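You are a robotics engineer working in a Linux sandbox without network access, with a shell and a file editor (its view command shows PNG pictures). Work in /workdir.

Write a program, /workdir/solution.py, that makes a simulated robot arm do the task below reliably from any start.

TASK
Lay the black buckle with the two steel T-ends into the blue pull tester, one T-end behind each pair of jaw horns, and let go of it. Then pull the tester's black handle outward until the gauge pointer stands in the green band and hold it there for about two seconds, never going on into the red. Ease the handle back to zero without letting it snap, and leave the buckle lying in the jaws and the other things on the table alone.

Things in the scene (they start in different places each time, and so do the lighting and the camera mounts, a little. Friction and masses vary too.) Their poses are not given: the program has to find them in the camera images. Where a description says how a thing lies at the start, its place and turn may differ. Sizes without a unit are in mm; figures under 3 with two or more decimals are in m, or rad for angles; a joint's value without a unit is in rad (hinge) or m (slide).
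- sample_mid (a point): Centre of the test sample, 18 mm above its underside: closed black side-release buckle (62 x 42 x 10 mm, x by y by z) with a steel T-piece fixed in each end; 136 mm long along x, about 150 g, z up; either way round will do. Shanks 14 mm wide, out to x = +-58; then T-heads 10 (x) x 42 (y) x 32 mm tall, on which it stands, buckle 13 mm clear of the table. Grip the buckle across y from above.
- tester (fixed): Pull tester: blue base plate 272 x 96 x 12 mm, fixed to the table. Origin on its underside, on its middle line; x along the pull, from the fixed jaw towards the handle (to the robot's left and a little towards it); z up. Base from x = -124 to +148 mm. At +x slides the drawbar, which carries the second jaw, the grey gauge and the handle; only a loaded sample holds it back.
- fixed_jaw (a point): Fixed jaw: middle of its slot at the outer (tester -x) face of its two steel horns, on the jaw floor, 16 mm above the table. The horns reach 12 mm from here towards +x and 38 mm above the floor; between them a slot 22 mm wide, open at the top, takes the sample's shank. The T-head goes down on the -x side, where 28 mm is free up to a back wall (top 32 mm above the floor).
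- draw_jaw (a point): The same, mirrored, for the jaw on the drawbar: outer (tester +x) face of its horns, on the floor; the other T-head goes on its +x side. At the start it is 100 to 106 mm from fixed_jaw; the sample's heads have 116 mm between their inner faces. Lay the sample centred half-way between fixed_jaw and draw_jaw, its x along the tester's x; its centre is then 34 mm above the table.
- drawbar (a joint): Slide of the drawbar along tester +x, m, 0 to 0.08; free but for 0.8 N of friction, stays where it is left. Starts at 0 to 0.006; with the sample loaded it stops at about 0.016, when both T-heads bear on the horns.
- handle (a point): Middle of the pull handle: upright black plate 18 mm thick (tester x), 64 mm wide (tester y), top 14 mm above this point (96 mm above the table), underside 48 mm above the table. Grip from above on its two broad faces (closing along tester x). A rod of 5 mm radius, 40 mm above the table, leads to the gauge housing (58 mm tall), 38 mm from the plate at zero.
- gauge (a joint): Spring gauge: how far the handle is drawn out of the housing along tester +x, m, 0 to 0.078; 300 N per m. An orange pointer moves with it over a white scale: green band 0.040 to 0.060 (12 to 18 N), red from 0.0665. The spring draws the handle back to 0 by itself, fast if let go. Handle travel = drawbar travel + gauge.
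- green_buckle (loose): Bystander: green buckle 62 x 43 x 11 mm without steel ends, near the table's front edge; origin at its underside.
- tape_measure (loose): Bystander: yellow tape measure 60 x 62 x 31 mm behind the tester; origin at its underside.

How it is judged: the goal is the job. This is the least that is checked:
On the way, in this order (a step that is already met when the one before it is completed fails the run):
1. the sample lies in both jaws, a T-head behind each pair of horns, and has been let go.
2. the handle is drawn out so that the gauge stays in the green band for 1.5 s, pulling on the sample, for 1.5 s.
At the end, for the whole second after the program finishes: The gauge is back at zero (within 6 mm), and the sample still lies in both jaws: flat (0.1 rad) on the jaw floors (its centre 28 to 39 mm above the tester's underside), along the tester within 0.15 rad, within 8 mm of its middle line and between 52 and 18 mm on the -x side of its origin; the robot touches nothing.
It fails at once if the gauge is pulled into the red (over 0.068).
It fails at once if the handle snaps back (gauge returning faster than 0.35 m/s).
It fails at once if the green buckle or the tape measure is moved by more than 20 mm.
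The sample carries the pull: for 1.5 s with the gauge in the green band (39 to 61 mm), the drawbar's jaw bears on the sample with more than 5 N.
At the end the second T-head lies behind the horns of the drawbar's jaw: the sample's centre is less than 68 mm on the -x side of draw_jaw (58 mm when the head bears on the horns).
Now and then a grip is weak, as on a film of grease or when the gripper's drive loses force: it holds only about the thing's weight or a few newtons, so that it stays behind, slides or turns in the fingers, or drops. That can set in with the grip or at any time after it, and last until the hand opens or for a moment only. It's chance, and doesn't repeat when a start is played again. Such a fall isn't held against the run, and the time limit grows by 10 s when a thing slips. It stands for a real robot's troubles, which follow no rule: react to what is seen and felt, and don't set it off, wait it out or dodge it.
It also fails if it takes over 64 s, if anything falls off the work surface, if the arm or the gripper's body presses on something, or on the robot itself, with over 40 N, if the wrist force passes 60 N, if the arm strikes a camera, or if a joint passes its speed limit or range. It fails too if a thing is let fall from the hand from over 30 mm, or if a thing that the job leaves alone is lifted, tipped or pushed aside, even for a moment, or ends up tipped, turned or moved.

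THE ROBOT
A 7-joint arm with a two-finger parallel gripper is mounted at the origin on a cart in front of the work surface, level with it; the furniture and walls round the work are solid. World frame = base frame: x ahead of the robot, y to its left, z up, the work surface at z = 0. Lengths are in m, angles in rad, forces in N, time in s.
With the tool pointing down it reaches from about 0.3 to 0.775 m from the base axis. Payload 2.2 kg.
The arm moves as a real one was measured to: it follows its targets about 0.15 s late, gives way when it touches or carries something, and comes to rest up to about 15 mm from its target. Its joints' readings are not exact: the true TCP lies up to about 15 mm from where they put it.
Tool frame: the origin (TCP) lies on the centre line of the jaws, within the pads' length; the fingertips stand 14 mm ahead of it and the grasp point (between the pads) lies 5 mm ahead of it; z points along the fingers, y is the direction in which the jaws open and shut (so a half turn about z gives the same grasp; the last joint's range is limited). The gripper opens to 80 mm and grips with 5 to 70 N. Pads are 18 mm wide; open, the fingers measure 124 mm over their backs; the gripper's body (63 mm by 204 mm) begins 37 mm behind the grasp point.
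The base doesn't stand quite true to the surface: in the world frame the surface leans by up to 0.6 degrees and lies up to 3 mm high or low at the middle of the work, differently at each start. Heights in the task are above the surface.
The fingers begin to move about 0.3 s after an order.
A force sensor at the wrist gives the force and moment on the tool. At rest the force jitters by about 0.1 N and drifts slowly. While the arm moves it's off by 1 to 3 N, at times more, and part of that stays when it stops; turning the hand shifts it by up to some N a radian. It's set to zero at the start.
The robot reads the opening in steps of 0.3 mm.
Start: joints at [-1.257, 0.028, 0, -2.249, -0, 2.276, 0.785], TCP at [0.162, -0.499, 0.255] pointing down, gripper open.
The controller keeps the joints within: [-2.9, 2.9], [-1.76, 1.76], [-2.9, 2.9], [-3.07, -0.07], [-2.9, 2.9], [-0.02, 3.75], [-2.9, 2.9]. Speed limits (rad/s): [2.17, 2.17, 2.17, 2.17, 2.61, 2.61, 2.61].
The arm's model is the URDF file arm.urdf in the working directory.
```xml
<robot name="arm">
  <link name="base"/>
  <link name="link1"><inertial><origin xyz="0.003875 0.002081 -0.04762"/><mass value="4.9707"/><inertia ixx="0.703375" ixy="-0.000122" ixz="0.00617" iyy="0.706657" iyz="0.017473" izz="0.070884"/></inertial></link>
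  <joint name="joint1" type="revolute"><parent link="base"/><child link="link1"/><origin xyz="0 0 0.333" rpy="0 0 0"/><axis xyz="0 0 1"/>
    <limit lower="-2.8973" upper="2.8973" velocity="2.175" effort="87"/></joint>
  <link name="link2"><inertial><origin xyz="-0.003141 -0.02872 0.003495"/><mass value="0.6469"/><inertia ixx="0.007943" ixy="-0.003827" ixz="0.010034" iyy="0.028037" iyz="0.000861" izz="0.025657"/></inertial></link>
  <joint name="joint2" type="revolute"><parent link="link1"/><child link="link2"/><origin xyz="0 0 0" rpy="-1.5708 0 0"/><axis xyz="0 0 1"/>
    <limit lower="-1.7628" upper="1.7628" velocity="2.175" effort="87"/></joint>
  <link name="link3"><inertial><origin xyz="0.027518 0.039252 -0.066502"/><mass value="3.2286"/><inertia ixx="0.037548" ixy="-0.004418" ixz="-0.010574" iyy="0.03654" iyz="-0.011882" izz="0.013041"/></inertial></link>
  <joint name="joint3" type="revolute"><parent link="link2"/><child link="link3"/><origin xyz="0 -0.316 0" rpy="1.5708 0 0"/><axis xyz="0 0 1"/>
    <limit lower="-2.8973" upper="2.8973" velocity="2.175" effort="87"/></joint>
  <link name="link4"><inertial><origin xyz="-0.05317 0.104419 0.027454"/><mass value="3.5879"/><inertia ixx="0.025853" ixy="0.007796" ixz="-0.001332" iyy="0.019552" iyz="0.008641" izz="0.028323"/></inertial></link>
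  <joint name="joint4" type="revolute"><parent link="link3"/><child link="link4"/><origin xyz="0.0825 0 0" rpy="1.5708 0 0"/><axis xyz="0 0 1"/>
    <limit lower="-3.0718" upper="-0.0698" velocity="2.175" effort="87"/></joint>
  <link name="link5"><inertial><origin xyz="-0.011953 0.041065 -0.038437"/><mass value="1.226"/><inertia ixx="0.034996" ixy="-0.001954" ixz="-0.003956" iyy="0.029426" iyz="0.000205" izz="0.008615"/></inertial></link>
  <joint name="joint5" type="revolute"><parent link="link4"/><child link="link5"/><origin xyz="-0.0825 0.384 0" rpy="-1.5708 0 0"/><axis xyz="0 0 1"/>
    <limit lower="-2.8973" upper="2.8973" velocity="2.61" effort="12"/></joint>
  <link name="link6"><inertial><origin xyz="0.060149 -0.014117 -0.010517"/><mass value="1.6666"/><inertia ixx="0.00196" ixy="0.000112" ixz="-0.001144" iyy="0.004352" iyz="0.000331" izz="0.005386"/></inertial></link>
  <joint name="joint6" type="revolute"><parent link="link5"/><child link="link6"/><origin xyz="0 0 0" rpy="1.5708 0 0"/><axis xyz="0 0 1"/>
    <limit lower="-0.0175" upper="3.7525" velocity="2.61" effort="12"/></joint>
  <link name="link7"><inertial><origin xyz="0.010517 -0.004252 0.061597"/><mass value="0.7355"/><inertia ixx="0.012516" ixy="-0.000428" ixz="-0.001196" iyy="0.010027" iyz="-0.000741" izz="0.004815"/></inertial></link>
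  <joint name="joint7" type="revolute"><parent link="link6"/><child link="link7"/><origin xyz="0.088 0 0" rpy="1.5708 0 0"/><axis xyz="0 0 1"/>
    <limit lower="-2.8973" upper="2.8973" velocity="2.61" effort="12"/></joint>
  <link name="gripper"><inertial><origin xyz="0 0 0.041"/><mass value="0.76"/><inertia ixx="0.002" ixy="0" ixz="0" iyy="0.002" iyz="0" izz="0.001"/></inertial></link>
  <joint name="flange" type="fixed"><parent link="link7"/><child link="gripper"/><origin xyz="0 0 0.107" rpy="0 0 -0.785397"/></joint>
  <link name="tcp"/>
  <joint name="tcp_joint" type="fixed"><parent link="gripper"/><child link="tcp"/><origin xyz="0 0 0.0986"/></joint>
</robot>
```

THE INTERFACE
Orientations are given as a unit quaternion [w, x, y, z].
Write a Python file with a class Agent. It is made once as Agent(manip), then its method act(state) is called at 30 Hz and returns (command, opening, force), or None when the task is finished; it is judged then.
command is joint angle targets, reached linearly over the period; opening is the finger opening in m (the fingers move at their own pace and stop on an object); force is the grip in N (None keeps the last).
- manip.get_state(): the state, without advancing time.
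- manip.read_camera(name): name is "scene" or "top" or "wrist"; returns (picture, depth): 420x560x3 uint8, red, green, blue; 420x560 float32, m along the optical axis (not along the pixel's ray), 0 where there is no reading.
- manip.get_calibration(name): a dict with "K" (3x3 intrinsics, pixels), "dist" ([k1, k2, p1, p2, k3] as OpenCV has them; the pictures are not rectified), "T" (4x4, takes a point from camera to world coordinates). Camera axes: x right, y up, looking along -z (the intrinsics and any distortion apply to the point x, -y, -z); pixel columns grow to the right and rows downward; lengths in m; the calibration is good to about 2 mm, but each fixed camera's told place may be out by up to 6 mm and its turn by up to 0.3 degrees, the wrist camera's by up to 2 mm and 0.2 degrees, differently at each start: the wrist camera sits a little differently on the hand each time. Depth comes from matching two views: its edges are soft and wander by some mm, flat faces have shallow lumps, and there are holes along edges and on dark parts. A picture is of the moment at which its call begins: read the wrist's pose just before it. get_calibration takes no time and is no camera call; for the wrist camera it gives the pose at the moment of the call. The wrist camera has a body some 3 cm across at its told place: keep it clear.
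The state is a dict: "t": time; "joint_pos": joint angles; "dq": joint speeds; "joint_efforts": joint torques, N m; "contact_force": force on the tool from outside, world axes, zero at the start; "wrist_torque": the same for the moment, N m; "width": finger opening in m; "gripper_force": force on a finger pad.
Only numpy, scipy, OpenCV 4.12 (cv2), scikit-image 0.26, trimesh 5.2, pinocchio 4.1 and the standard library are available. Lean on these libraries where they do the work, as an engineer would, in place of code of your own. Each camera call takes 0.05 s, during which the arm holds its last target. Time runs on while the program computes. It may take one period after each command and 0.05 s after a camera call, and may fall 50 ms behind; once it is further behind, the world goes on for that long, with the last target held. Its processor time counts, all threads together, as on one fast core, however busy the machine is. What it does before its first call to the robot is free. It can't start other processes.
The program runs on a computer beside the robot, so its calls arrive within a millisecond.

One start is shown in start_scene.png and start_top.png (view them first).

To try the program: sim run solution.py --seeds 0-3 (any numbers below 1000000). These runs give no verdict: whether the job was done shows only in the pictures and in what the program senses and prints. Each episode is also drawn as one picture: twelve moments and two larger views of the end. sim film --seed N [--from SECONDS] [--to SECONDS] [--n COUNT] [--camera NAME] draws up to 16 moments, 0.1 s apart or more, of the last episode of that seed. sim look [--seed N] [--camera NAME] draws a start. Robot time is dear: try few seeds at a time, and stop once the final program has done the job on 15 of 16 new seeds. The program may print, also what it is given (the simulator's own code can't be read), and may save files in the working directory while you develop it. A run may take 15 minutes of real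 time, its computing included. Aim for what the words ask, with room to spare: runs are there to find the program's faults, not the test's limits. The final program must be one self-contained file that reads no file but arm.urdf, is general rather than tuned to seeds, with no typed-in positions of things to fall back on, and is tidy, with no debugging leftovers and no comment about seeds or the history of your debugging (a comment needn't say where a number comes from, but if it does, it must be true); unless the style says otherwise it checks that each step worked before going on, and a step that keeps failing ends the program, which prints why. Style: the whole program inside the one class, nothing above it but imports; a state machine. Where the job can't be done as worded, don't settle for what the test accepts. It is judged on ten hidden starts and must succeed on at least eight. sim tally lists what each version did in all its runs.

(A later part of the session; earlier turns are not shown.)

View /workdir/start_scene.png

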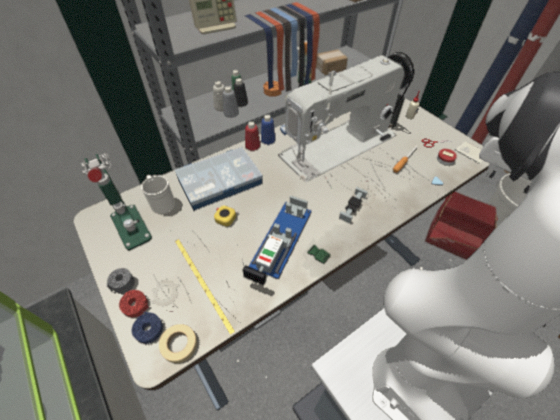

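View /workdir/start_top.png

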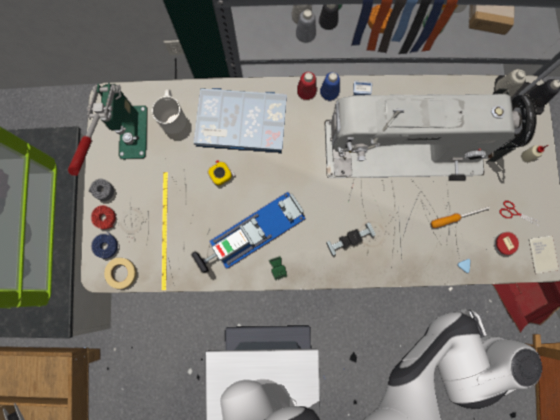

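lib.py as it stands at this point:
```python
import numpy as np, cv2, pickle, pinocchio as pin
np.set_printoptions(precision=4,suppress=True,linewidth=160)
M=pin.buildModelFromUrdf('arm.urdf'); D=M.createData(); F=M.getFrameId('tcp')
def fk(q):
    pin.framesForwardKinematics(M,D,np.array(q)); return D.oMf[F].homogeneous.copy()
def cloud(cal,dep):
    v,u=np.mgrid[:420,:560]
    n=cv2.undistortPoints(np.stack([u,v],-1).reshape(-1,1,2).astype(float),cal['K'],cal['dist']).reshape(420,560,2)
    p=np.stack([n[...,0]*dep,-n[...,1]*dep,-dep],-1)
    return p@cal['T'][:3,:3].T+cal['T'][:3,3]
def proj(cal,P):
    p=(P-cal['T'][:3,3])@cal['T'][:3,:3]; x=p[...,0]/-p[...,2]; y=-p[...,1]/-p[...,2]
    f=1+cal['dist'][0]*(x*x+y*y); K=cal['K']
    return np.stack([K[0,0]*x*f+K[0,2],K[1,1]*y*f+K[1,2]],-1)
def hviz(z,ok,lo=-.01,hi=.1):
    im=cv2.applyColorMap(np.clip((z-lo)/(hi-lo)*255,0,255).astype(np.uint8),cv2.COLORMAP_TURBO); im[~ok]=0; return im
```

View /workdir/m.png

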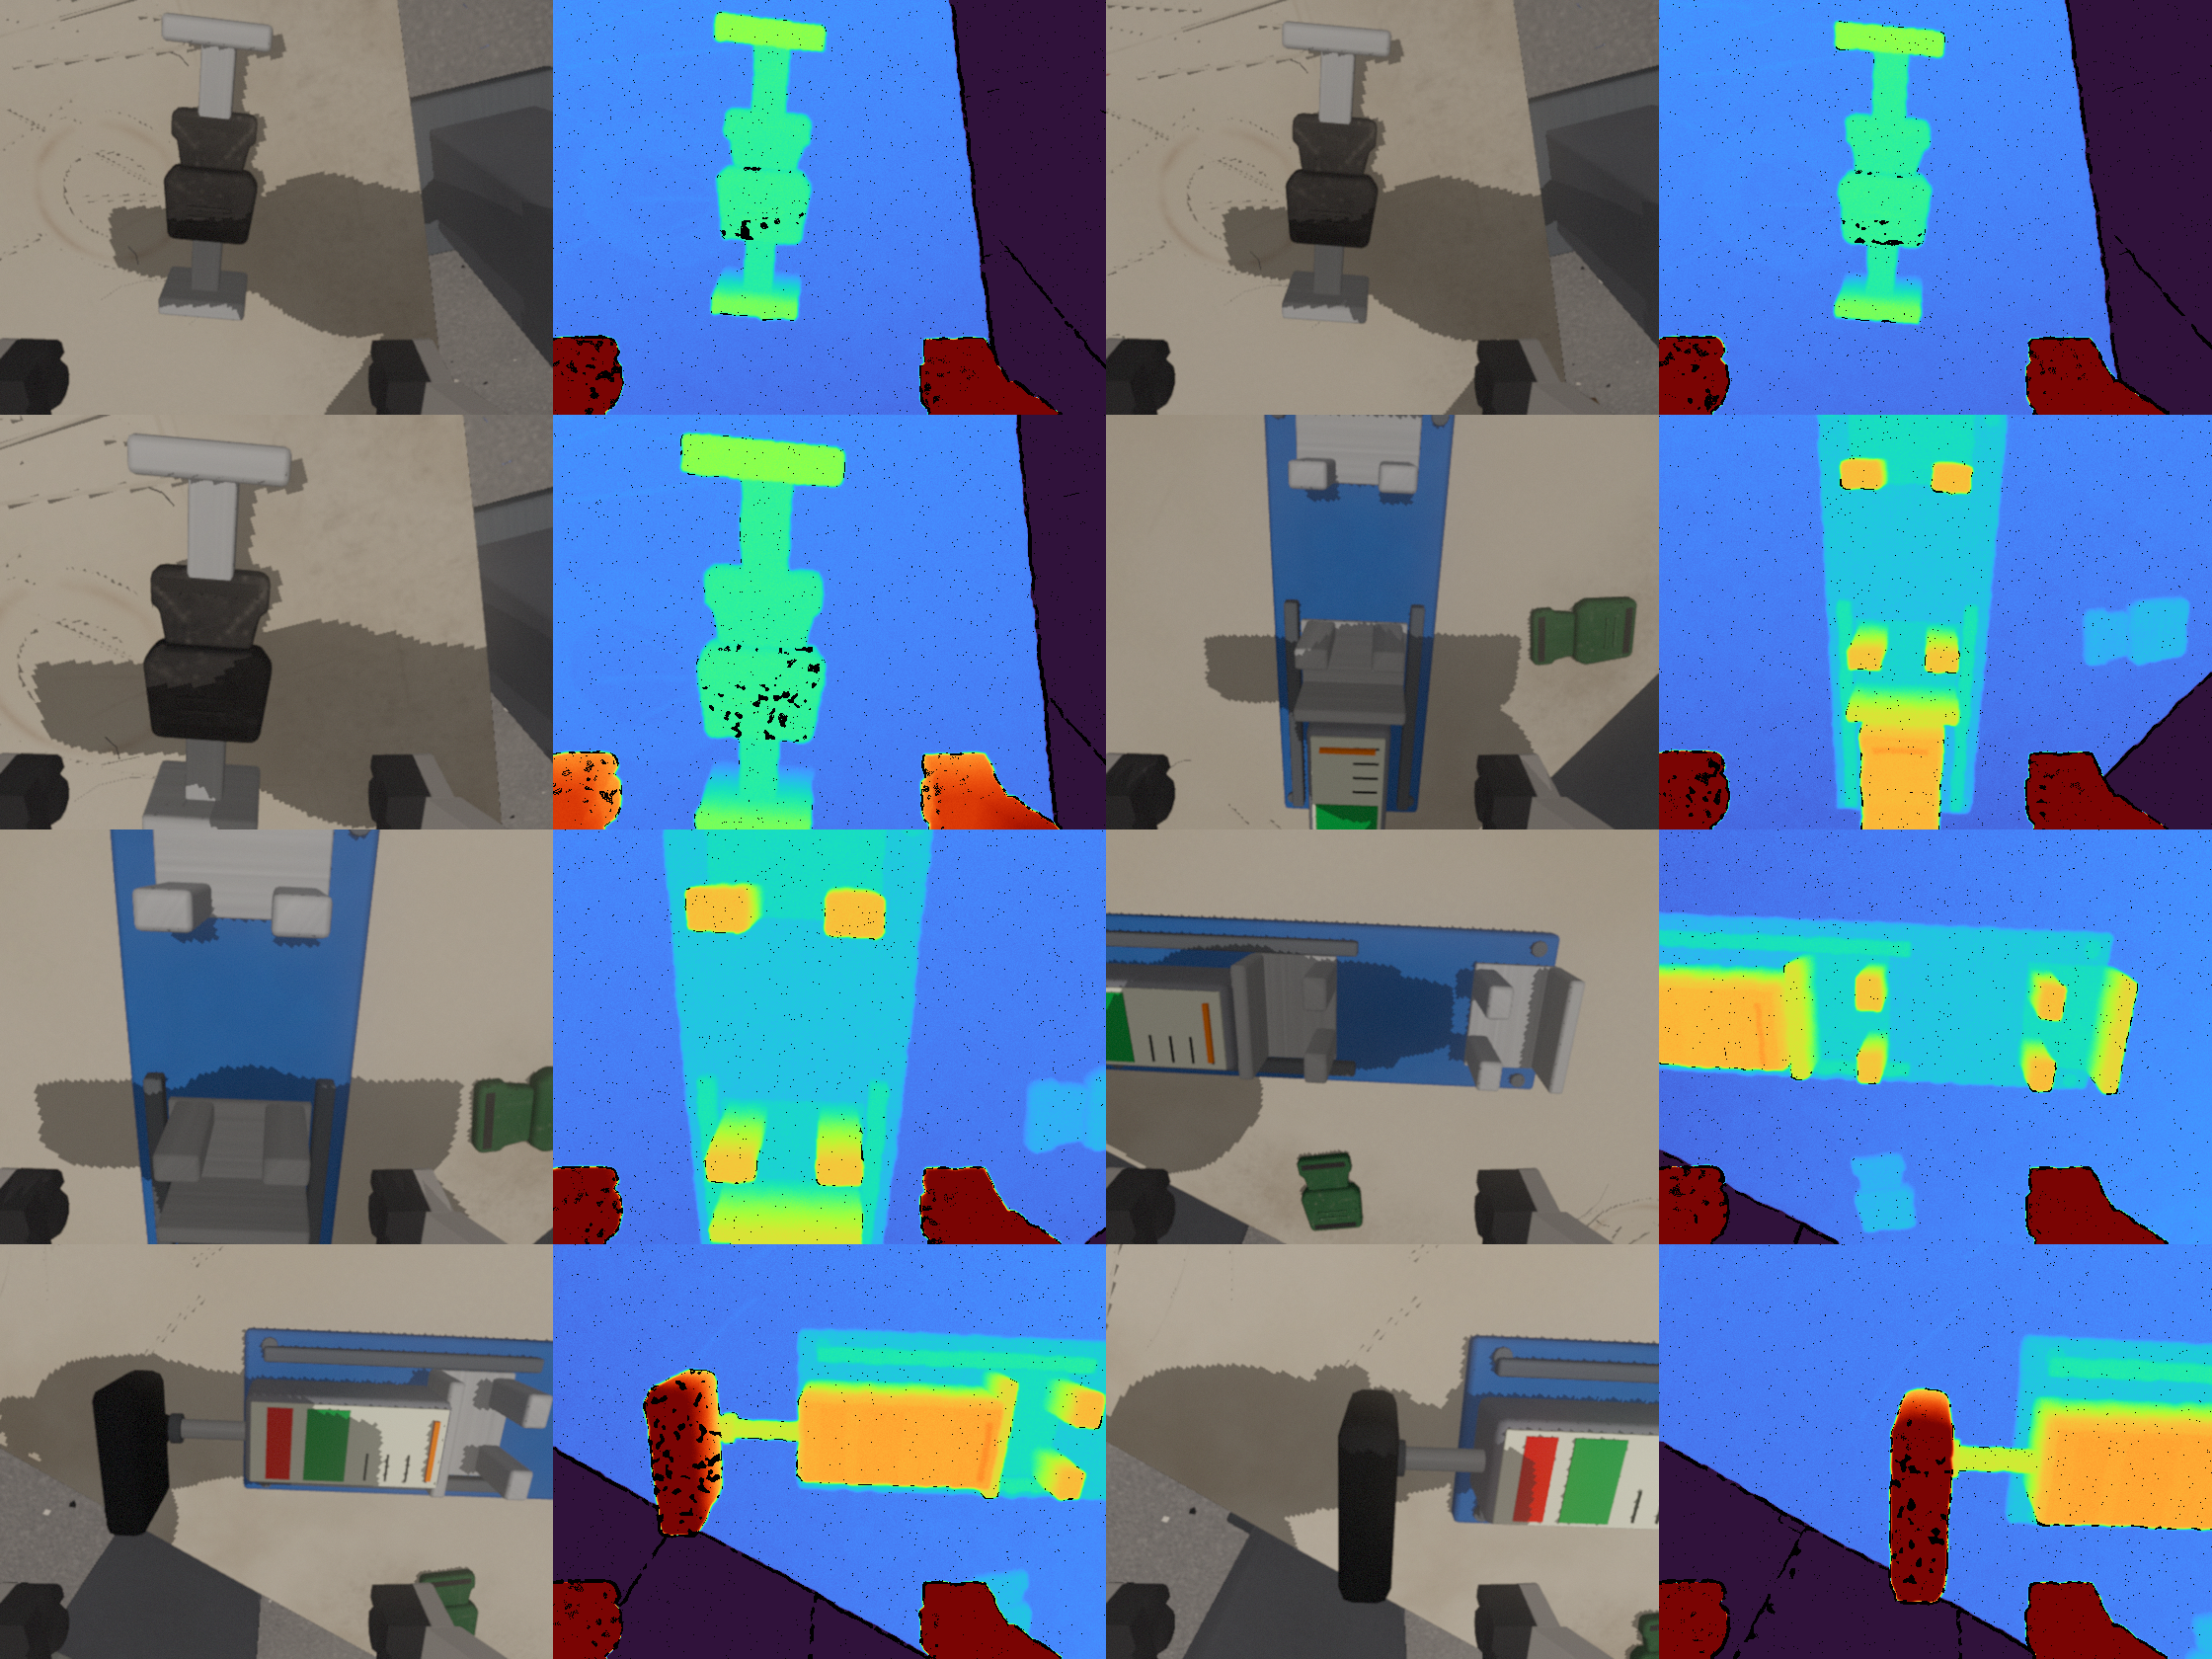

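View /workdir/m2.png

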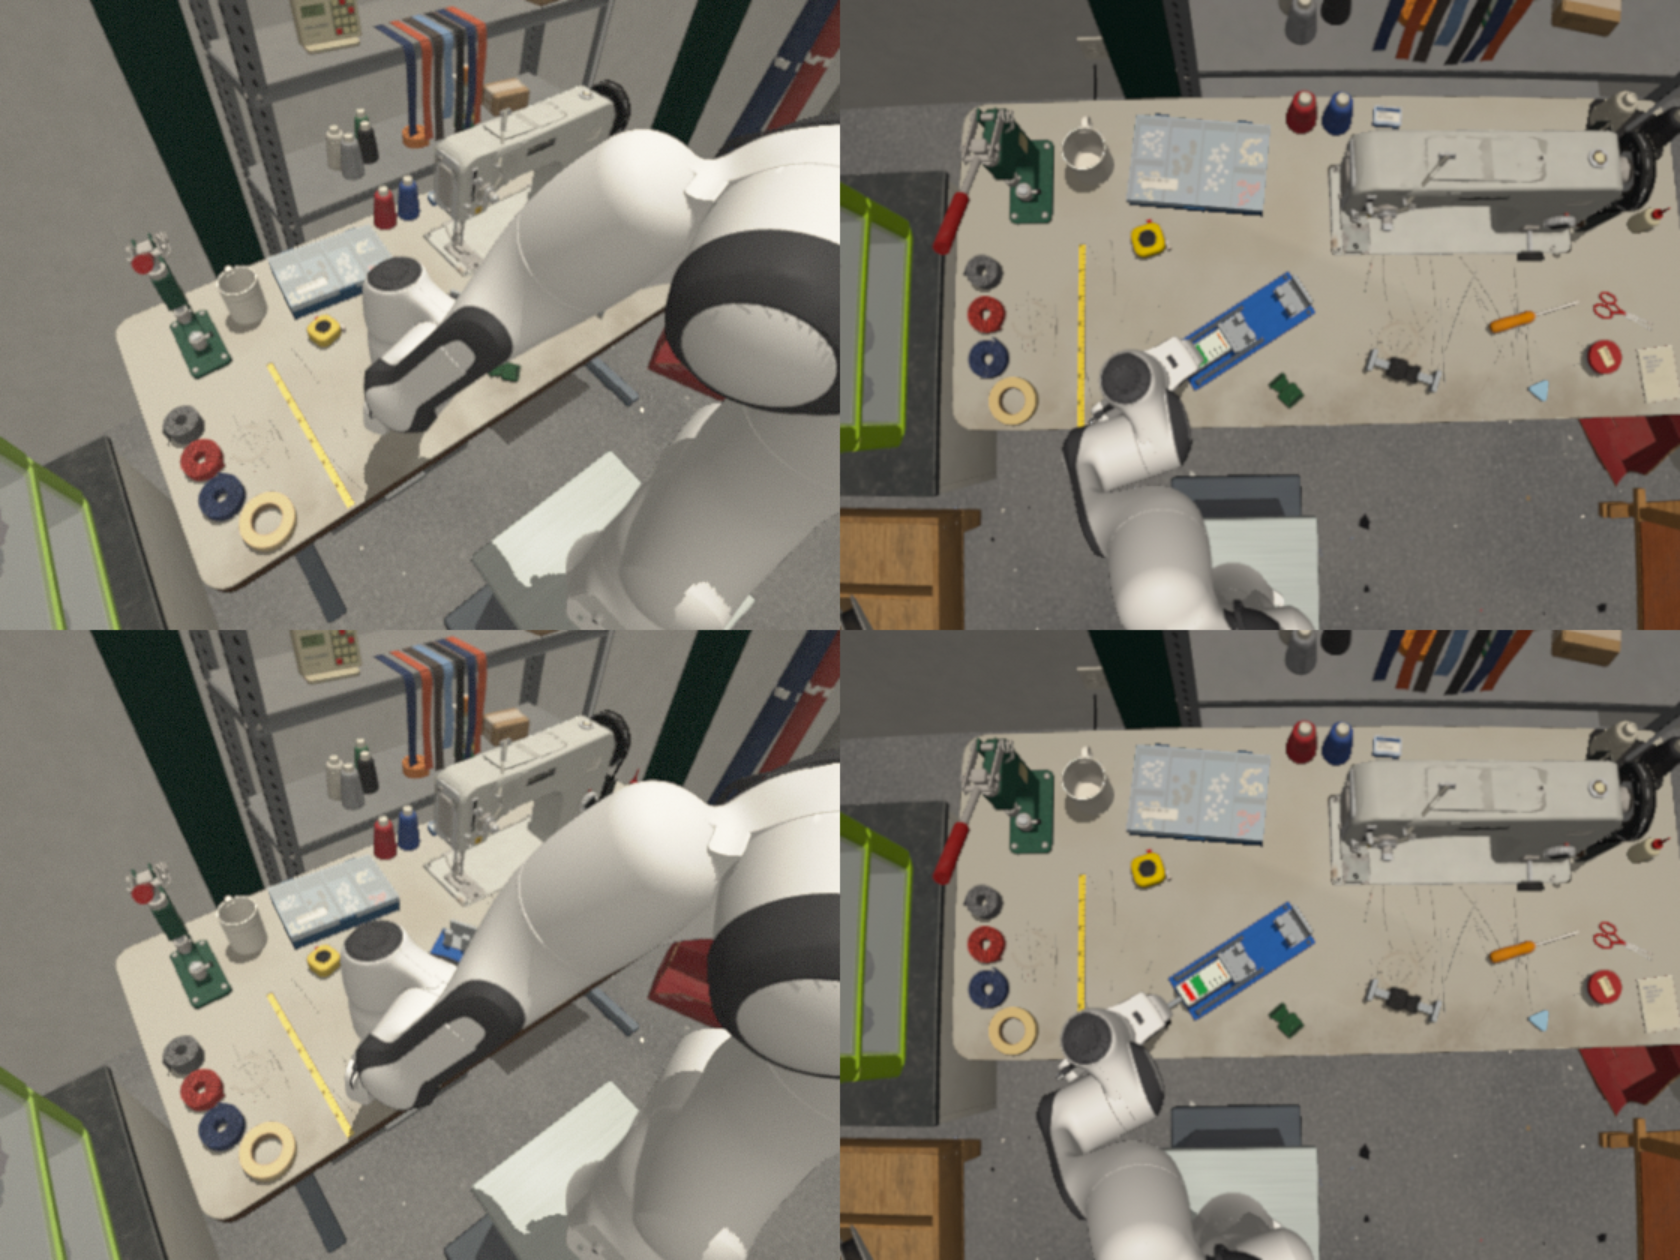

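```bash
cd /workdir; cat > a1.py <<'E'
from lib import *
log,sh=pickle.load(open('p1.pkl','rb'))
t=np.array([l[0]['t'] for l in log]); q=np.array([l[0]['joint_pos'] for l in log]); dq=np.array([l[0]['dq'] for l in log]); c=np.array([l[1]+l[2] for l in log])
for j in (0,1,2,3,5,6):
  for d in (0,.033,.05,.066,.1,.133):
    cj=np.interp(t-d,t,c[:,j]); m=abs(dq[:,j])>.02
    if m.sum()<5: continue
    A=np.c_[dq[:,j],np.sign(dq[:,j]),np.ones(len(t)),np.gradient(dq[:,j],t)][m]; x,r,*_=np.linalg.lstsq(A,(cj-q[:,j])[m],rcond=None)
    print(j+1,d,x,np.sqrt(r/m.sum()))
from scipy import ndimage as ni
for n,st,c,im,d in sh:
    if n!='wrist': continue
    P=cloud(c,d); T=fk(st['joint_pos']); p=P[(d>0)&(abs(P[...,2])<.02)]-[*T[:2,3],0]
    k=np.ones(len(p),bool); A=np.c_[p[:,:2],np.ones(len(p))]; x=np.array([0,0,np.median(p[:,2])])
    for th in (.006,.004,.003,.002,.002,.0015):
        k=abs(A@x-p[:,2])<th; x=np.linalg.lstsq(A[k],p[k,2],rcond=None)[0]
    print('tcp',T[:3,3],'plane',x,'rms',np.std((A@x-p[:,2])[k]))
    h=P[...,2]-(P[...,:2]-T[:2,3])@x[:2]-x[2]
    for lo,hi in ((.028,.036),(.050,.062),(.09,.1)):
      lab,N=ni.label(ni.binary_closing((d>0)&(h>lo)&(h<hi)&(d>.115)))
      for i in range(1,N+1):
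        m=(lab==i)&(d>0)&(h>lo)&(h<hi)
        if m.sum()>500:
            r=cv2.minAreaRect((P[m][:,:2]*1e3).astype(np.float32)); 
            if min(r[1])>7: print('    ',np.round(r[0],1),np.round(r[1],1),round(r[2],1),'h',round(np.median(h[m])*1e3,1))
E
python3 a1.py
```

```text
1 0 [0.165  0.0061 0.0061 0.0145] []
1 0.033 [0.1345 0.006  0.006  0.0099] []
1 0.05 [0.1183 0.0059 0.0059 0.0079] []
1 0.066 [0.1031 0.0059 0.0059 0.0061] []
1 0.1 [0.0702 0.0058 0.0058 0.0032] []
1 0.133 [0.0379 0.0057 0.0057 0.0013] []
2 0 [ 0.1862  0.0142 -0.0106  0.0223] [0.0057]
2 0.033 [ 0.1634  0.0136 -0.0108  0.0173] [0.0053]
2 0.05 [ 0.1504  0.0134 -0.0109  0.015 ] [0.0051]
2 0.066 [ 0.1382  0.0132 -0.011   0.0129] [0.005]
2 0.1 [ 0.1099  0.0129 -0.0113  0.0088] [0.0049]
2 0.133 [ 0.0807  0.0126 -0.0114  0.0056] [0.0049]
3 0 [ 0.4151 -0.0041 -0.0126  0.0174] [0.001]
3 0.033 [ 0.3947 -0.0038 -0.0123  0.0157] [0.0011]
3 0.05 [ 0.3832 -0.0037 -0.0122  0.0148] [0.0011]
3 0.066 [ 0.3723 -0.0036 -0.012   0.014 ] [0.0011]
3 0.1 [ 0.3471 -0.0033 -0.0117  0.0125] [0.0012]
3 0.133 [ 0.321  -0.003  -0.0113  0.0111] [0.0013]
4 0 [ 0.1979  0.0131 -0.0026  0.0195] [0.007]
4 0.033 [ 0.171   0.0132 -0.0025  0.0147] [0.0066]
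4 0.05 [ 0.1564  0.0132 -0.0024  0.0124] [0.0065]
4 0.066 [ 0.1426  0.0133 -0.0024  0.0103] [0.0064]
4 0.1 [ 0.112   0.0133 -0.0023  0.0063] [0.0063]
4 0.133 [ 0.0811  0.0132 -0.0022  0.0031] [0.0062]
6 0 [ 0.1544  0.0297 -0.0049  0.0165] [0.0069]
6 0.033 [ 0.1335  0.029  -0.005   0.0128] [0.0065]
6 0.05 [ 0.1217  0.0287 -0.0051  0.011 ] [0.0063]
6 0.066 [ 0.1105  0.0284 -0.0051  0.0094] [0.0062]
6 0.1 [ 0.0847  0.0277 -0.0051  0.0061] [0.006]
6 0.133 [ 0.0579  0.0271 -0.0052  0.0034] [0.006]
7 0 [ 0.2044  0.0247 -0.0025  0.0181] [0.0061]
7 0.033 [ 0.1733  0.0245 -0.0023  0.0122] [0.006]
7 0.05 [ 0.157   0.0245 -0.0022  0.0096] [0.0059]
7 0.066 [ 0.1415  0.0245 -0.0022  0.0071] [0.006]
7 0.1 [ 0.1082  0.0244 -0.0021  0.0029] [0.006]
7 0.133 [ 0.0753  0.0244 -0.0021 -0.0003] [0.006]
tcp [ 0.4143 -0.3158  0.1386] plane [ 0.0005 -0.0216  0.0082] rms 0.0006102737221661457
     [ 404.  -393.7] [ 9.8 41.5] 70.0 h 31.8
     [ 445.6 -274.6] [12.2 41.6] 71.2 h 31.6
tcp [ 0.4192 -0.3183  0.1398] plane [ 0.0006 -0.0214  0.0083] rms 0.0006104652273330399
     [ 403.9 -393.7] [ 9.7 41.9] 70.9 h 31.9
     [ 445.5 -274.7] [12.2 42.2] 69.9 h 31.6
tcp [ 0.4197 -0.3187  0.079 ] plane [ 0.0028 -0.0194  0.0083] rms 0.0005967374461376553
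     [ 445.  -276.5] [ 9.5 42.2] 75.9 h 31.0
tcp [ 0.5233 -0.0552  0.1793] plane [ 0.0096 -0.0142  0.0072] rms 0.00062183222228678
     [491.4  -5.9] [66.9 16.9] 22.4 h 32.0
     [ 577.3 -100.9] [17.4 11.5] 36.8 h 54.0
     [ 543.9 -122.3] [16.1 11.2] 27.9 h 54.0
     [529. -26.] [17.3 13.7] 32.3 h 54.0
     [495.9 -47. ] [15.7 13.6] 34.7 h 53.9
     [470.9  29.8] [46.1 76.2] 32.8 h 58.2
tcp [ 0.5242 -0.0552  0.1079] plane [ 0.0095 -0.0119  0.0071] rms 0.000589153837043846
     [529.  -25.7] [19.6 14.2] 12.4 h 32.1
     [496.5 -48.8] [18.7  8.4] 22.3 h 32.3
     [492.   -2.5] [66.9 11.7] 32.3 h 32.1
     [576.7 -99.1] [17.7 12. ] 32.0 h 54.0
     [ 543.6 -120.4] [16.6 12.3] 32.1 h 54.1
     [528.6 -23.7] [17.3 14.7] 33.2 h 53.8
     [495.4 -45. ] [16.3 14.9] 34.3 h 53.8
tcp [ 0.5212 -0.0545  0.1821] plane [ 0.0089 -0.016   0.0072] rms 0.0006215295582486164
     [491.5  -9.4] [64.3  7.5] 37.5 h 32.1
     [ 577.4 -143.6] [64.4  8.5] 28.0 h 32.2
     [527.7 -28. ] [17.2 12.2] 30.7 h 53.9
     [470.8  24.1] [48.3 66.9] 32.4 h 58.2
     [ 574.9 -102.7] [17.8 11.9] 30.9 h 53.9
     [494.6 -49. ] [18.  12.5] 34.3 h 53.9
     [ 542.2 -123.6] [17.7 12.7] 33.9 h 53.9
tcp [0.4337 0.0788 0.181 ] plane [ 0.0116 -0.0083  0.0071] rms 0.0006271432416568752
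     [487.1  50.1] [  8.9 105.7] 37.5 h 32.0
     [464.9  41. ] [ 48.4 100.2] 31.7 h 58.4
     [530.2 -23.5] [17.4 14.8] 31.6 h 53.8
     [496.8 -44.3] [17.5 14.3] 28.5 h 53.7
     [412.9 123.3] [63.9 18.7] 33.2 h 95.8
tcp [0.4006 0.1286 0.1395] plane [ 0.0118 -0.0038  0.0071] rms 0.0006137351970112729
     [474.7  69.5] [20.4 85.1] 48.3 h 32.1
     [457.8  54.9] [48.2 74.6] 33.3 h 58.4
     [412.  125.1] [66.9 17.7] 32.2 h 95.9
tcp [0.3611 0.1804 0.1418] plane [0.0115 0.0003 0.0073] rms 0.0006238544298693413
     [452.5  94.3] [24.6  9.9] 4.2 h 31.9
     [409.7 132.5] [67.1 15. ] 22.6 h 58.5
     [412.6 126.7] [66.4 19.9] 32.4 h 95.8
```

```bash
cd /workdir; cat > a2.py <<'E'
from lib import *
log,sh=pickle.load(open('p1.pkl','rb'))
d0=pickle.load(open('p0.pkl','rb'))
for nm in ('top','scene'):
  c,im,d=d0[nm]; P=cloud(c,d)[d>0]
  for y in np.arange(-.55,0,.05):
    m=(P[:,1]>y)&(P[:,1]<y+.05)&(P[:,2]>.055)&(P[:,2]<.45)&(P[:,0]>.45)
    if m.any(): i=np.argsort(P[m,0])[2]; print(nm,round(y,2),P[m][i])
w=[s for s in sh if s[0]=='wrist']
out=[]
for k in (3,5,6,7,2):
    n,st,c,im,d=w[k]
    P=cloud(c,d); T=fk(st['joint_pos']); p=P[(d>0)&(abs(P[...,2])<.02)]-[*T[:2,3],0]
    A=np.c_[p[:,:2],np.ones(len(p))]; x=np.array([0,0,np.median(p[:,2])])
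    for th in (.006,.004,.003,.002,.002,.0015):
        kk=abs(A@x-p[:,2])<th; x=np.linalg.lstsq(A[kk],p[kk,2],rcond=None)[0]
    nn=np.array([-x[0],-x[1],1]);nn/=np.linalg.norm(nn); R=pin.exp3(np.cross(nn,[0,0,1]))
    Q=(P-T[:3,3])@R.T+T[:3,3]-[0,0,x[2]]
    o,a=(np.array([.561,-.1125]),np.radians(122.2)) if k!=2 else (np.array([.4245,-.334])+np.array([np.cos(1.235),np.sin(1.235)])*-.1,1.235)
    ex=np.array([np.cos(a),np.sin(a)]); ey=np.array([-ex[1],ex[0]])
    u=((Q[...,:2]-o)@ex+.05)*4e3; v=(-(Q[...,:2]-o)@ey+.06)*4e3
    ok=(d>.115)&(u>0)&(u<1400)&(v>0)&(v<480); H=np.full((480,1400),-1.,np.float32); np.maximum.at(H,(v[ok].astype(int),u[ok].astype(int)),Q[...,2][ok]); H=cv2.dilate(H,np.ones((3,3)))
    g=hviz(H,H>-1,0,.07)
    for i in range(0,1400,40): cv2.line(g,(i,0),(i,8 if (i-200)%200 else 480),(255,255,255),1)
    for i in range(0,480,40): cv2.line(g,(0,i),(8 if i!=240 else 1400,i),(255,255,255),1)
    out.append(g)
    print(k,'centre line',[(int(i/4-50),int(round(H[238:243,i].max()*1e3))) for i in range(0,1400,8) if H[238:243,i].max()>-1])
    for xx in (30,100,150,200): print('  x',xx,[(int(60-j/4),int(round(H[j,200+4*xx]*1e3))) for j in range(0,240,8) if H[j,200+4*xx]>-1])
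cv2.imwrite('m.png',np.vstack(out[1:]))
E
python3 a2.py
```

View /workdir/m.png

```text
top -0.55 [ 0.6767 -0.5242  0.0594]
top -0.5 [ 0.6793 -0.4948  0.2718]
top -0.45 [ 0.6787 -0.4292  0.2395]
top -0.4 [ 0.6766 -0.3543  0.2484]
top -0.35 [ 0.6757 -0.3461  0.2516]
top -0.3 [ 0.6462 -0.2632  0.1949]
top -0.25 [ 0.661  -0.2308  0.2275]
top -0.2 [ 0.6922 -0.1993  0.1984]
top -0.15 [ 0.891  -0.1402  0.0665]
top -0.1 [ 0.9989 -0.0694  0.0588]
top -0.05 [ 0.9922 -0.0117  0.0556]
scene -0.55 [ 0.6874 -0.5373  0.0689]
scene -0.5 [ 0.6885 -0.4554  0.2063]
scene -0.45 [ 0.6855 -0.4092  0.2542]
scene -0.4 [ 0.6848 -0.3503  0.2678]
scene -0.35 [ 0.6796 -0.3049  0.2182]
scene -0.3 [ 0.6515 -0.2653  0.1902]
scene -0.25 [ 0.6706 -0.2346  0.2402]
scene -0.2 [ 0.7171 -0.1994  0.1885]
scene -0.15 [ 0.8976 -0.1452  0.0846]
scene -0.1 [ 0.9986 -0.069   0.3677]
scene -0.05 [ 0.9997 -0.0439  0.3584]
3 centre line [(-22, 17), (-20, 17), (-18, 17), (-16, 17), (-14, 17), (-12, 17), (-10, 17), (-8, 17), (-6, 17), (-4, 16), (-2, 17), (0, 16), (2, 17), (4, 17), (6, 17), (8, 17), (10, 13), (12, 12), (14, 14), (16, 12), (18, 12), (20, 12), (22, 13), (24, 13), (26, 13), (28, 13), (30, 14), (32, 12), (34, 13), (36, 12), (38, 13), (40, 13), (42, 13), (44, 12), (46, 13), (48, 13), (50, 12), (52, 13), (54, 14), (56, 13), (58, 13), (60, 14), (62, 14), (64, 13), (66, 13), (68, 12), (70, 13), (72, 13), (74, 13), (76, 13), (78, 12), (80, 14), (82, 12), (84, 13), (86, 15), (88, 17), (90, 17), (92, 17), (94, 16), (96, 17), (98, 17), (100, 17), (102, 16), (104, 17), (106, 16), (108, 17), (110, 17), (112, 17), (114, 18), (116, 17), (118, 17), (120, 16), (122, 17), (124, 17), (126, 47), (128, 49), (130, 48), (132, 49), (134, 55), (136, 59), (138, 59), (140, 62), (142, 62), (144, 61), (146, 60), (148, 58), (150, 59), (152, 59), (154, 59), (156, 59), (158, 59), (160, 59), (162, 58), (164, 59), (166, 59), (168, 59), (170, 58), (172, 58), (174, 59), (176, 59), (178, 58), (180, 57), (182, 59), (184, 60), (186, 60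), (188, 60), (190, 60), (192, 60), (194, 59), (196, 60), (198, 59), (200, 59)]
  x 30 [(60, 0), (58, 1), (56, 1), (54, -1), (52, -1), (50, 2), (48, 8), (46, 13), (44, 12), (42, 13), (40, 12), (38, 13), (36, 13), (34, 13), (32, 12), (30, 12), (28, 13), (26, 13), (24, 13), (22, 13), (20, 11), (18, 13), (16, 13), (14, 13), (12, 13), (10, 13), (8, 12), (6, 12), (4, 11), (2, 13)]
  x 100 [(60, 1), (58, -1), (56, -1), (54, 0), (52, 0), (50, 2), (46, 12), (44, 13), (42, 13), (40, 19), (38, 20), (36, 21), (34, 20), (32, 15), (20, 49), (10, 17), (8, 16), (4, 16), (2, 17)]
  x 150 [(60, 0), (58, 0), (54, 0), (50, 5), (46, 12), (44, 13), (40, 20), (32, 26), (28, 25), (24, 42), (22, 56), (20, 59), (18, 59), (16, 59), (14, 59), (12, 58), (10, 59), (8, 60), (6, 59), (4, 58), (2, 58)]
  x 200 [(60, 0), (58, 0), (54, 0), (52, 0), (50, 4), (46, 12), (40, 19), (38, 21), (34, 20), (32, 14), (30, 12), (28, 13), (22, 57), (20, 59), (18, 59), (16, 59), (12, 59), (8, 59), (4, 59), (2, 59)]
5 centre line [(-46, 32), (-44, 36), (-42, 40), (-38, 48), (-36, 50), (-34, 48), (-32, 49), (-30, 31), (-28, 16), (-26, 16), (-24, 17), (-22, 17), (-20, 17), (-18, 18), (-16, 16), (-14, 18), (-12, 23), (-10, 27), (-8, 26), (-2, 28), (2, 18), (4, 17), (6, 17), (8, 17), (10, 13), (12, 13), (14, 157), (16, 157), (18, 14), (20, 14), (22, 12), (24, 13), (26, 157), (28, 158), (30, 12), (32, 13), (34, 12), (36, 13), (38, 12), (40, 12), (42, 13), (44, 12), (46, 13), (48, 13), (50, 12), (52, 13), (54, 14), (56, 13), (58, 12), (60, 13), (62, 13), (64, 13), (66, 12), (68, 13), (70, 13), (72, 13), (74, 12), (76, 14), (78, 13), (80, 13), (82, 13), (84, 13), (86, 16), (88, 19), (94, 26), (98, 27), (102, 27), (106, 18), (108, 16), (110, 17), (112, 16), (114, 17), (116, 16), (118, 17), (120, 16), (122, 18), (124, 17), (126, 48), (128, 49), (130, 49), (132, 50), (134, 56), (136, 58), (138, 60), (140, 59), (142, 62), (144, 61), (146, 59), (148, 58), (150, 60), (152, 59), (154, 59), (156, 59), (158, 59), (160, 59), (162,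 59), (164, 59), (166, 59), (168, 60), (170, 59), (172, 58), (174, 59), (176, 58), (178, 59), (180, 60), (182, 61), (184, 60), (186, 60), (188, 60), (190, 60), (192, 60)]
  x 30 [(60, -1), (58, 0), (50, 9), (48, 12), (46, 13), (44, 13), (42, 12), (40, 12), (38, 13), (36, 12), (34, 13), (32, 12), (28, 12), (26, 12), (24, 12), (22, 13), (20, 13), (18, 12), (16, 13), (14, 165), (12, 12), (10, 13), (8, 159), (6, 160), (4, 160), (2, 13)]
  x 100 [(60, 1), (22, 41), (20, 28), (18, 18), (16, 17), (14, 17), (12, 17), (10, 16), (8, 17), (6, 17), (4, 19)]
  x 150 [(60, 1), (54, 6), (52, 9), (50, 10), (44, 20), (26, 52), (22, 59), (20, 58), (14, 59), (12, 59), (10, 58), (8, 59), (6, 58), (4, 60), (2, 59)]
  x 200 [(50, 11), (38, 32), (30, 44)]
6 centre line [(56, 12), (58, 13), (60, 14), (62, 15), (64, 16), (70, 16), (72, 14), (74, 15), (76, 13), (78, 12), (80, 13), (82, 12), (84, 13), (86, 14), (90, 17), (92, 17), (94, 17), (96, 17), (98, 17), (100, 18), (102, 16), (104, 17), (106, 18), (108, 17), (110, 17), (112, 17), (114, 19), (118, 27), (126, 42), (130, 49), (132, 50), (134, 52), (136, 56), (138, 59), (140, 59), (142, 62), (144, 63), (146, 60), (148, 59), (150, 59), (152, 59), (154, 59), (156, 59), (158, 59), (160, 59), (162, 59), (164, 59), (166, 59), (168, 59), (170, 59), (172, 60), (174, 59), (176, 59), (178, 59), (180, 59), (182, 59), (184, 59), (186, 59), (188, 60), (190, 60), (192, 61), (194, 59), (196, 60), (198, 60), (200, 59), (202, 60), (204, 60), (206, 59), (208, 60), (210, 60), (212, 59), (214, 61), (216, 59), (218, 59), (220, 60), (222, 59), (224, 58), (226, 59), (228, 59), (230, 56), (232, 50), (234, 47), (236, 46), (238, 46), (240, 45), (242, 46), (244, 46), (246, 46), (248, 46), (250, 46), (252, 46), (254, 46), (256, 47), (258, 46), (260, 46), (262, 47), (264, 45), (266, 47), (268, 49), (270, 78), (272, 96), (274, 96), (276, 97), (278, 97), (280, 97), (282, 97), (284, 97), (286, 95), (292, 82)]
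  x 30 []
  x 100 [(60, 0), (58, 1), (52, 4), (50, 8), (48, 10), (46, 12), (44, 14), (42, 15), (36, 20), (34, 21), (32, 21), (30, 15), (28, 17), (26, 18), (24, 35), (22, 50), (20, 17), (18, 54), (16, 25), (14, 46), (12, 28), (10, 17), (8, 16), (6, 16), (4, 17), (2, 17)]
  x 150 [(60, 1), (58, 0), (56, 0), (54, 0), (44, 12), (20, 57), (18, 59), (16, 59), (14, 59), (12, 58), (10, 60), (8, 58), (6, 58), (4, 58), (2, 59)]
  x 200 [(60, 0), (58, 0), (56, 0), (54, 1), (50, 6), (48, 9), (46, 12), (44, 13), (40, 20), (24, 50), (18, 59), (16, 59), (14, 59), (12, 61), (10, 59), (8, 59), (6, 59), (4, 60), (2, 60)]
7 centre line [(168, 59), (170, 59), (172, 59), (174, 59), (176, 60), (178, 59), (180, 59), (182, 59), (184, 59), (186, 59), (188, 60), (190, 60), (192, 60), (194, 61), (196, 60), (198, 60), (200, 60), (202, 59), (204, 60), (206, 59), (208, 59), (210, 59), (212, 60), (214, 60), (216, 60), (218, 60), (220, 60), (222, 60), (224, 59), (226, 58), (228, 60), (230, 59), (232, 56), (234, 54), (236, 46), (238, 46), (240, 46), (242, 46), (244, 45), (246, 46), (248, 45), (250, 46), (252, 46), (254, 47), (256, 46), (258, 46), (260, 46), (262, 46), (264, 46), (266, 46), (268, 48), (272, 90), (274, 97), (276, 97), (278, 97), (280, 97), (282, 97), (284, 97), (286, 97), (288, 96)]
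  x 30 []
  x 100 []
  x 150 [(58, 0), (56, 0), (54, 0)]
  x 200 [(60, 0), (58, 0), (56, 0), (52, 3), (46, 13), (20, 54), (16, 59), (14, 59), (12, 59), (10, 59), (8, 59), (6, 59), (4, 60), (2, 59)]
2 centre line [(26, 1), (28, 1), (30, 1), (32, 2), (44, 27), (46, 23), (48, 23), (50, 23), (52, 23), (54, 23), (56, 24), (58, 24), (60, 23), (62, 23), (64, 23), (66, 24), (68, 23), (70, 23), (72, 23), (74, 24), (76, 23), (78, 23), (80, 23), (82, 23), (84, 23), (86, 23), (88, 23), (90, 23), (92, 23), (94, 23), (96, 22), (98, 24), (100, 24), (102, 24), (104, 24), (106, 24), (108, 25), (110, 24), (112, 24), (114, 25), (118, 25), (120, 24), (122, 24), (124, 24), (126, 25), (128, 24), (130, 24), (132, 23), (134, 22), (136, 23), (138, 22), (140, 23), (142, 22), (144, 23), (146, 23), (148, 23), (150, 23), (152, 23), (154, 23), (156, 23), (158, 23), (160, 32), (162, 33), (164, 32)]
  x 30 [(60, 1), (58, 1), (56, 1), (54, 1), (52, 1), (50, 1), (48, 1), (46, 1), (44, 1), (42, 1), (40, 1), (38, 1), (36, 1), (34, 1), (32, 1), (30, 1), (28, 1), (26, 1), (24, 1), (22, 1), (20, 1), (18, 2), (16, 1), (14, 1), (12, 0), (10, 1), (8, 1), (6, 1), (4, 2), (2, 1)]
  x 100 [(60, 1), (58, 2), (56, 1), (54, 0), (52, 0), (50, 1), (48, 1), (46, 1), (44, 1), (42, 0), (38, 1), (36, 0), (34, 0), (32, 1), (30, 0), (28, 0), (26, 0), (24, 1), (22, 1), (20, 23), (18, 23), (16, 23), (14, 24), (12, 23), (8, 24), (6, 25), (4, 24), (2, 24)]
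  x 150 [(60, 1), (58, 1), (56, 0), (54, 0), (52, 0), (50, 1), (48, 0), (46, 1), (44, 0), (42, 1), (40, 1), (38, 0), (36, 0), (34, 0), (32, 0), (30, 0), (28, 0), (26, 0), (24, 0), (22, 0), (20, 1), (18, 0), (14, 0), (12, 0), (10, -1), (8, 9), (6, 22), (4, 22), (2, 22)]
  x 200 []
```

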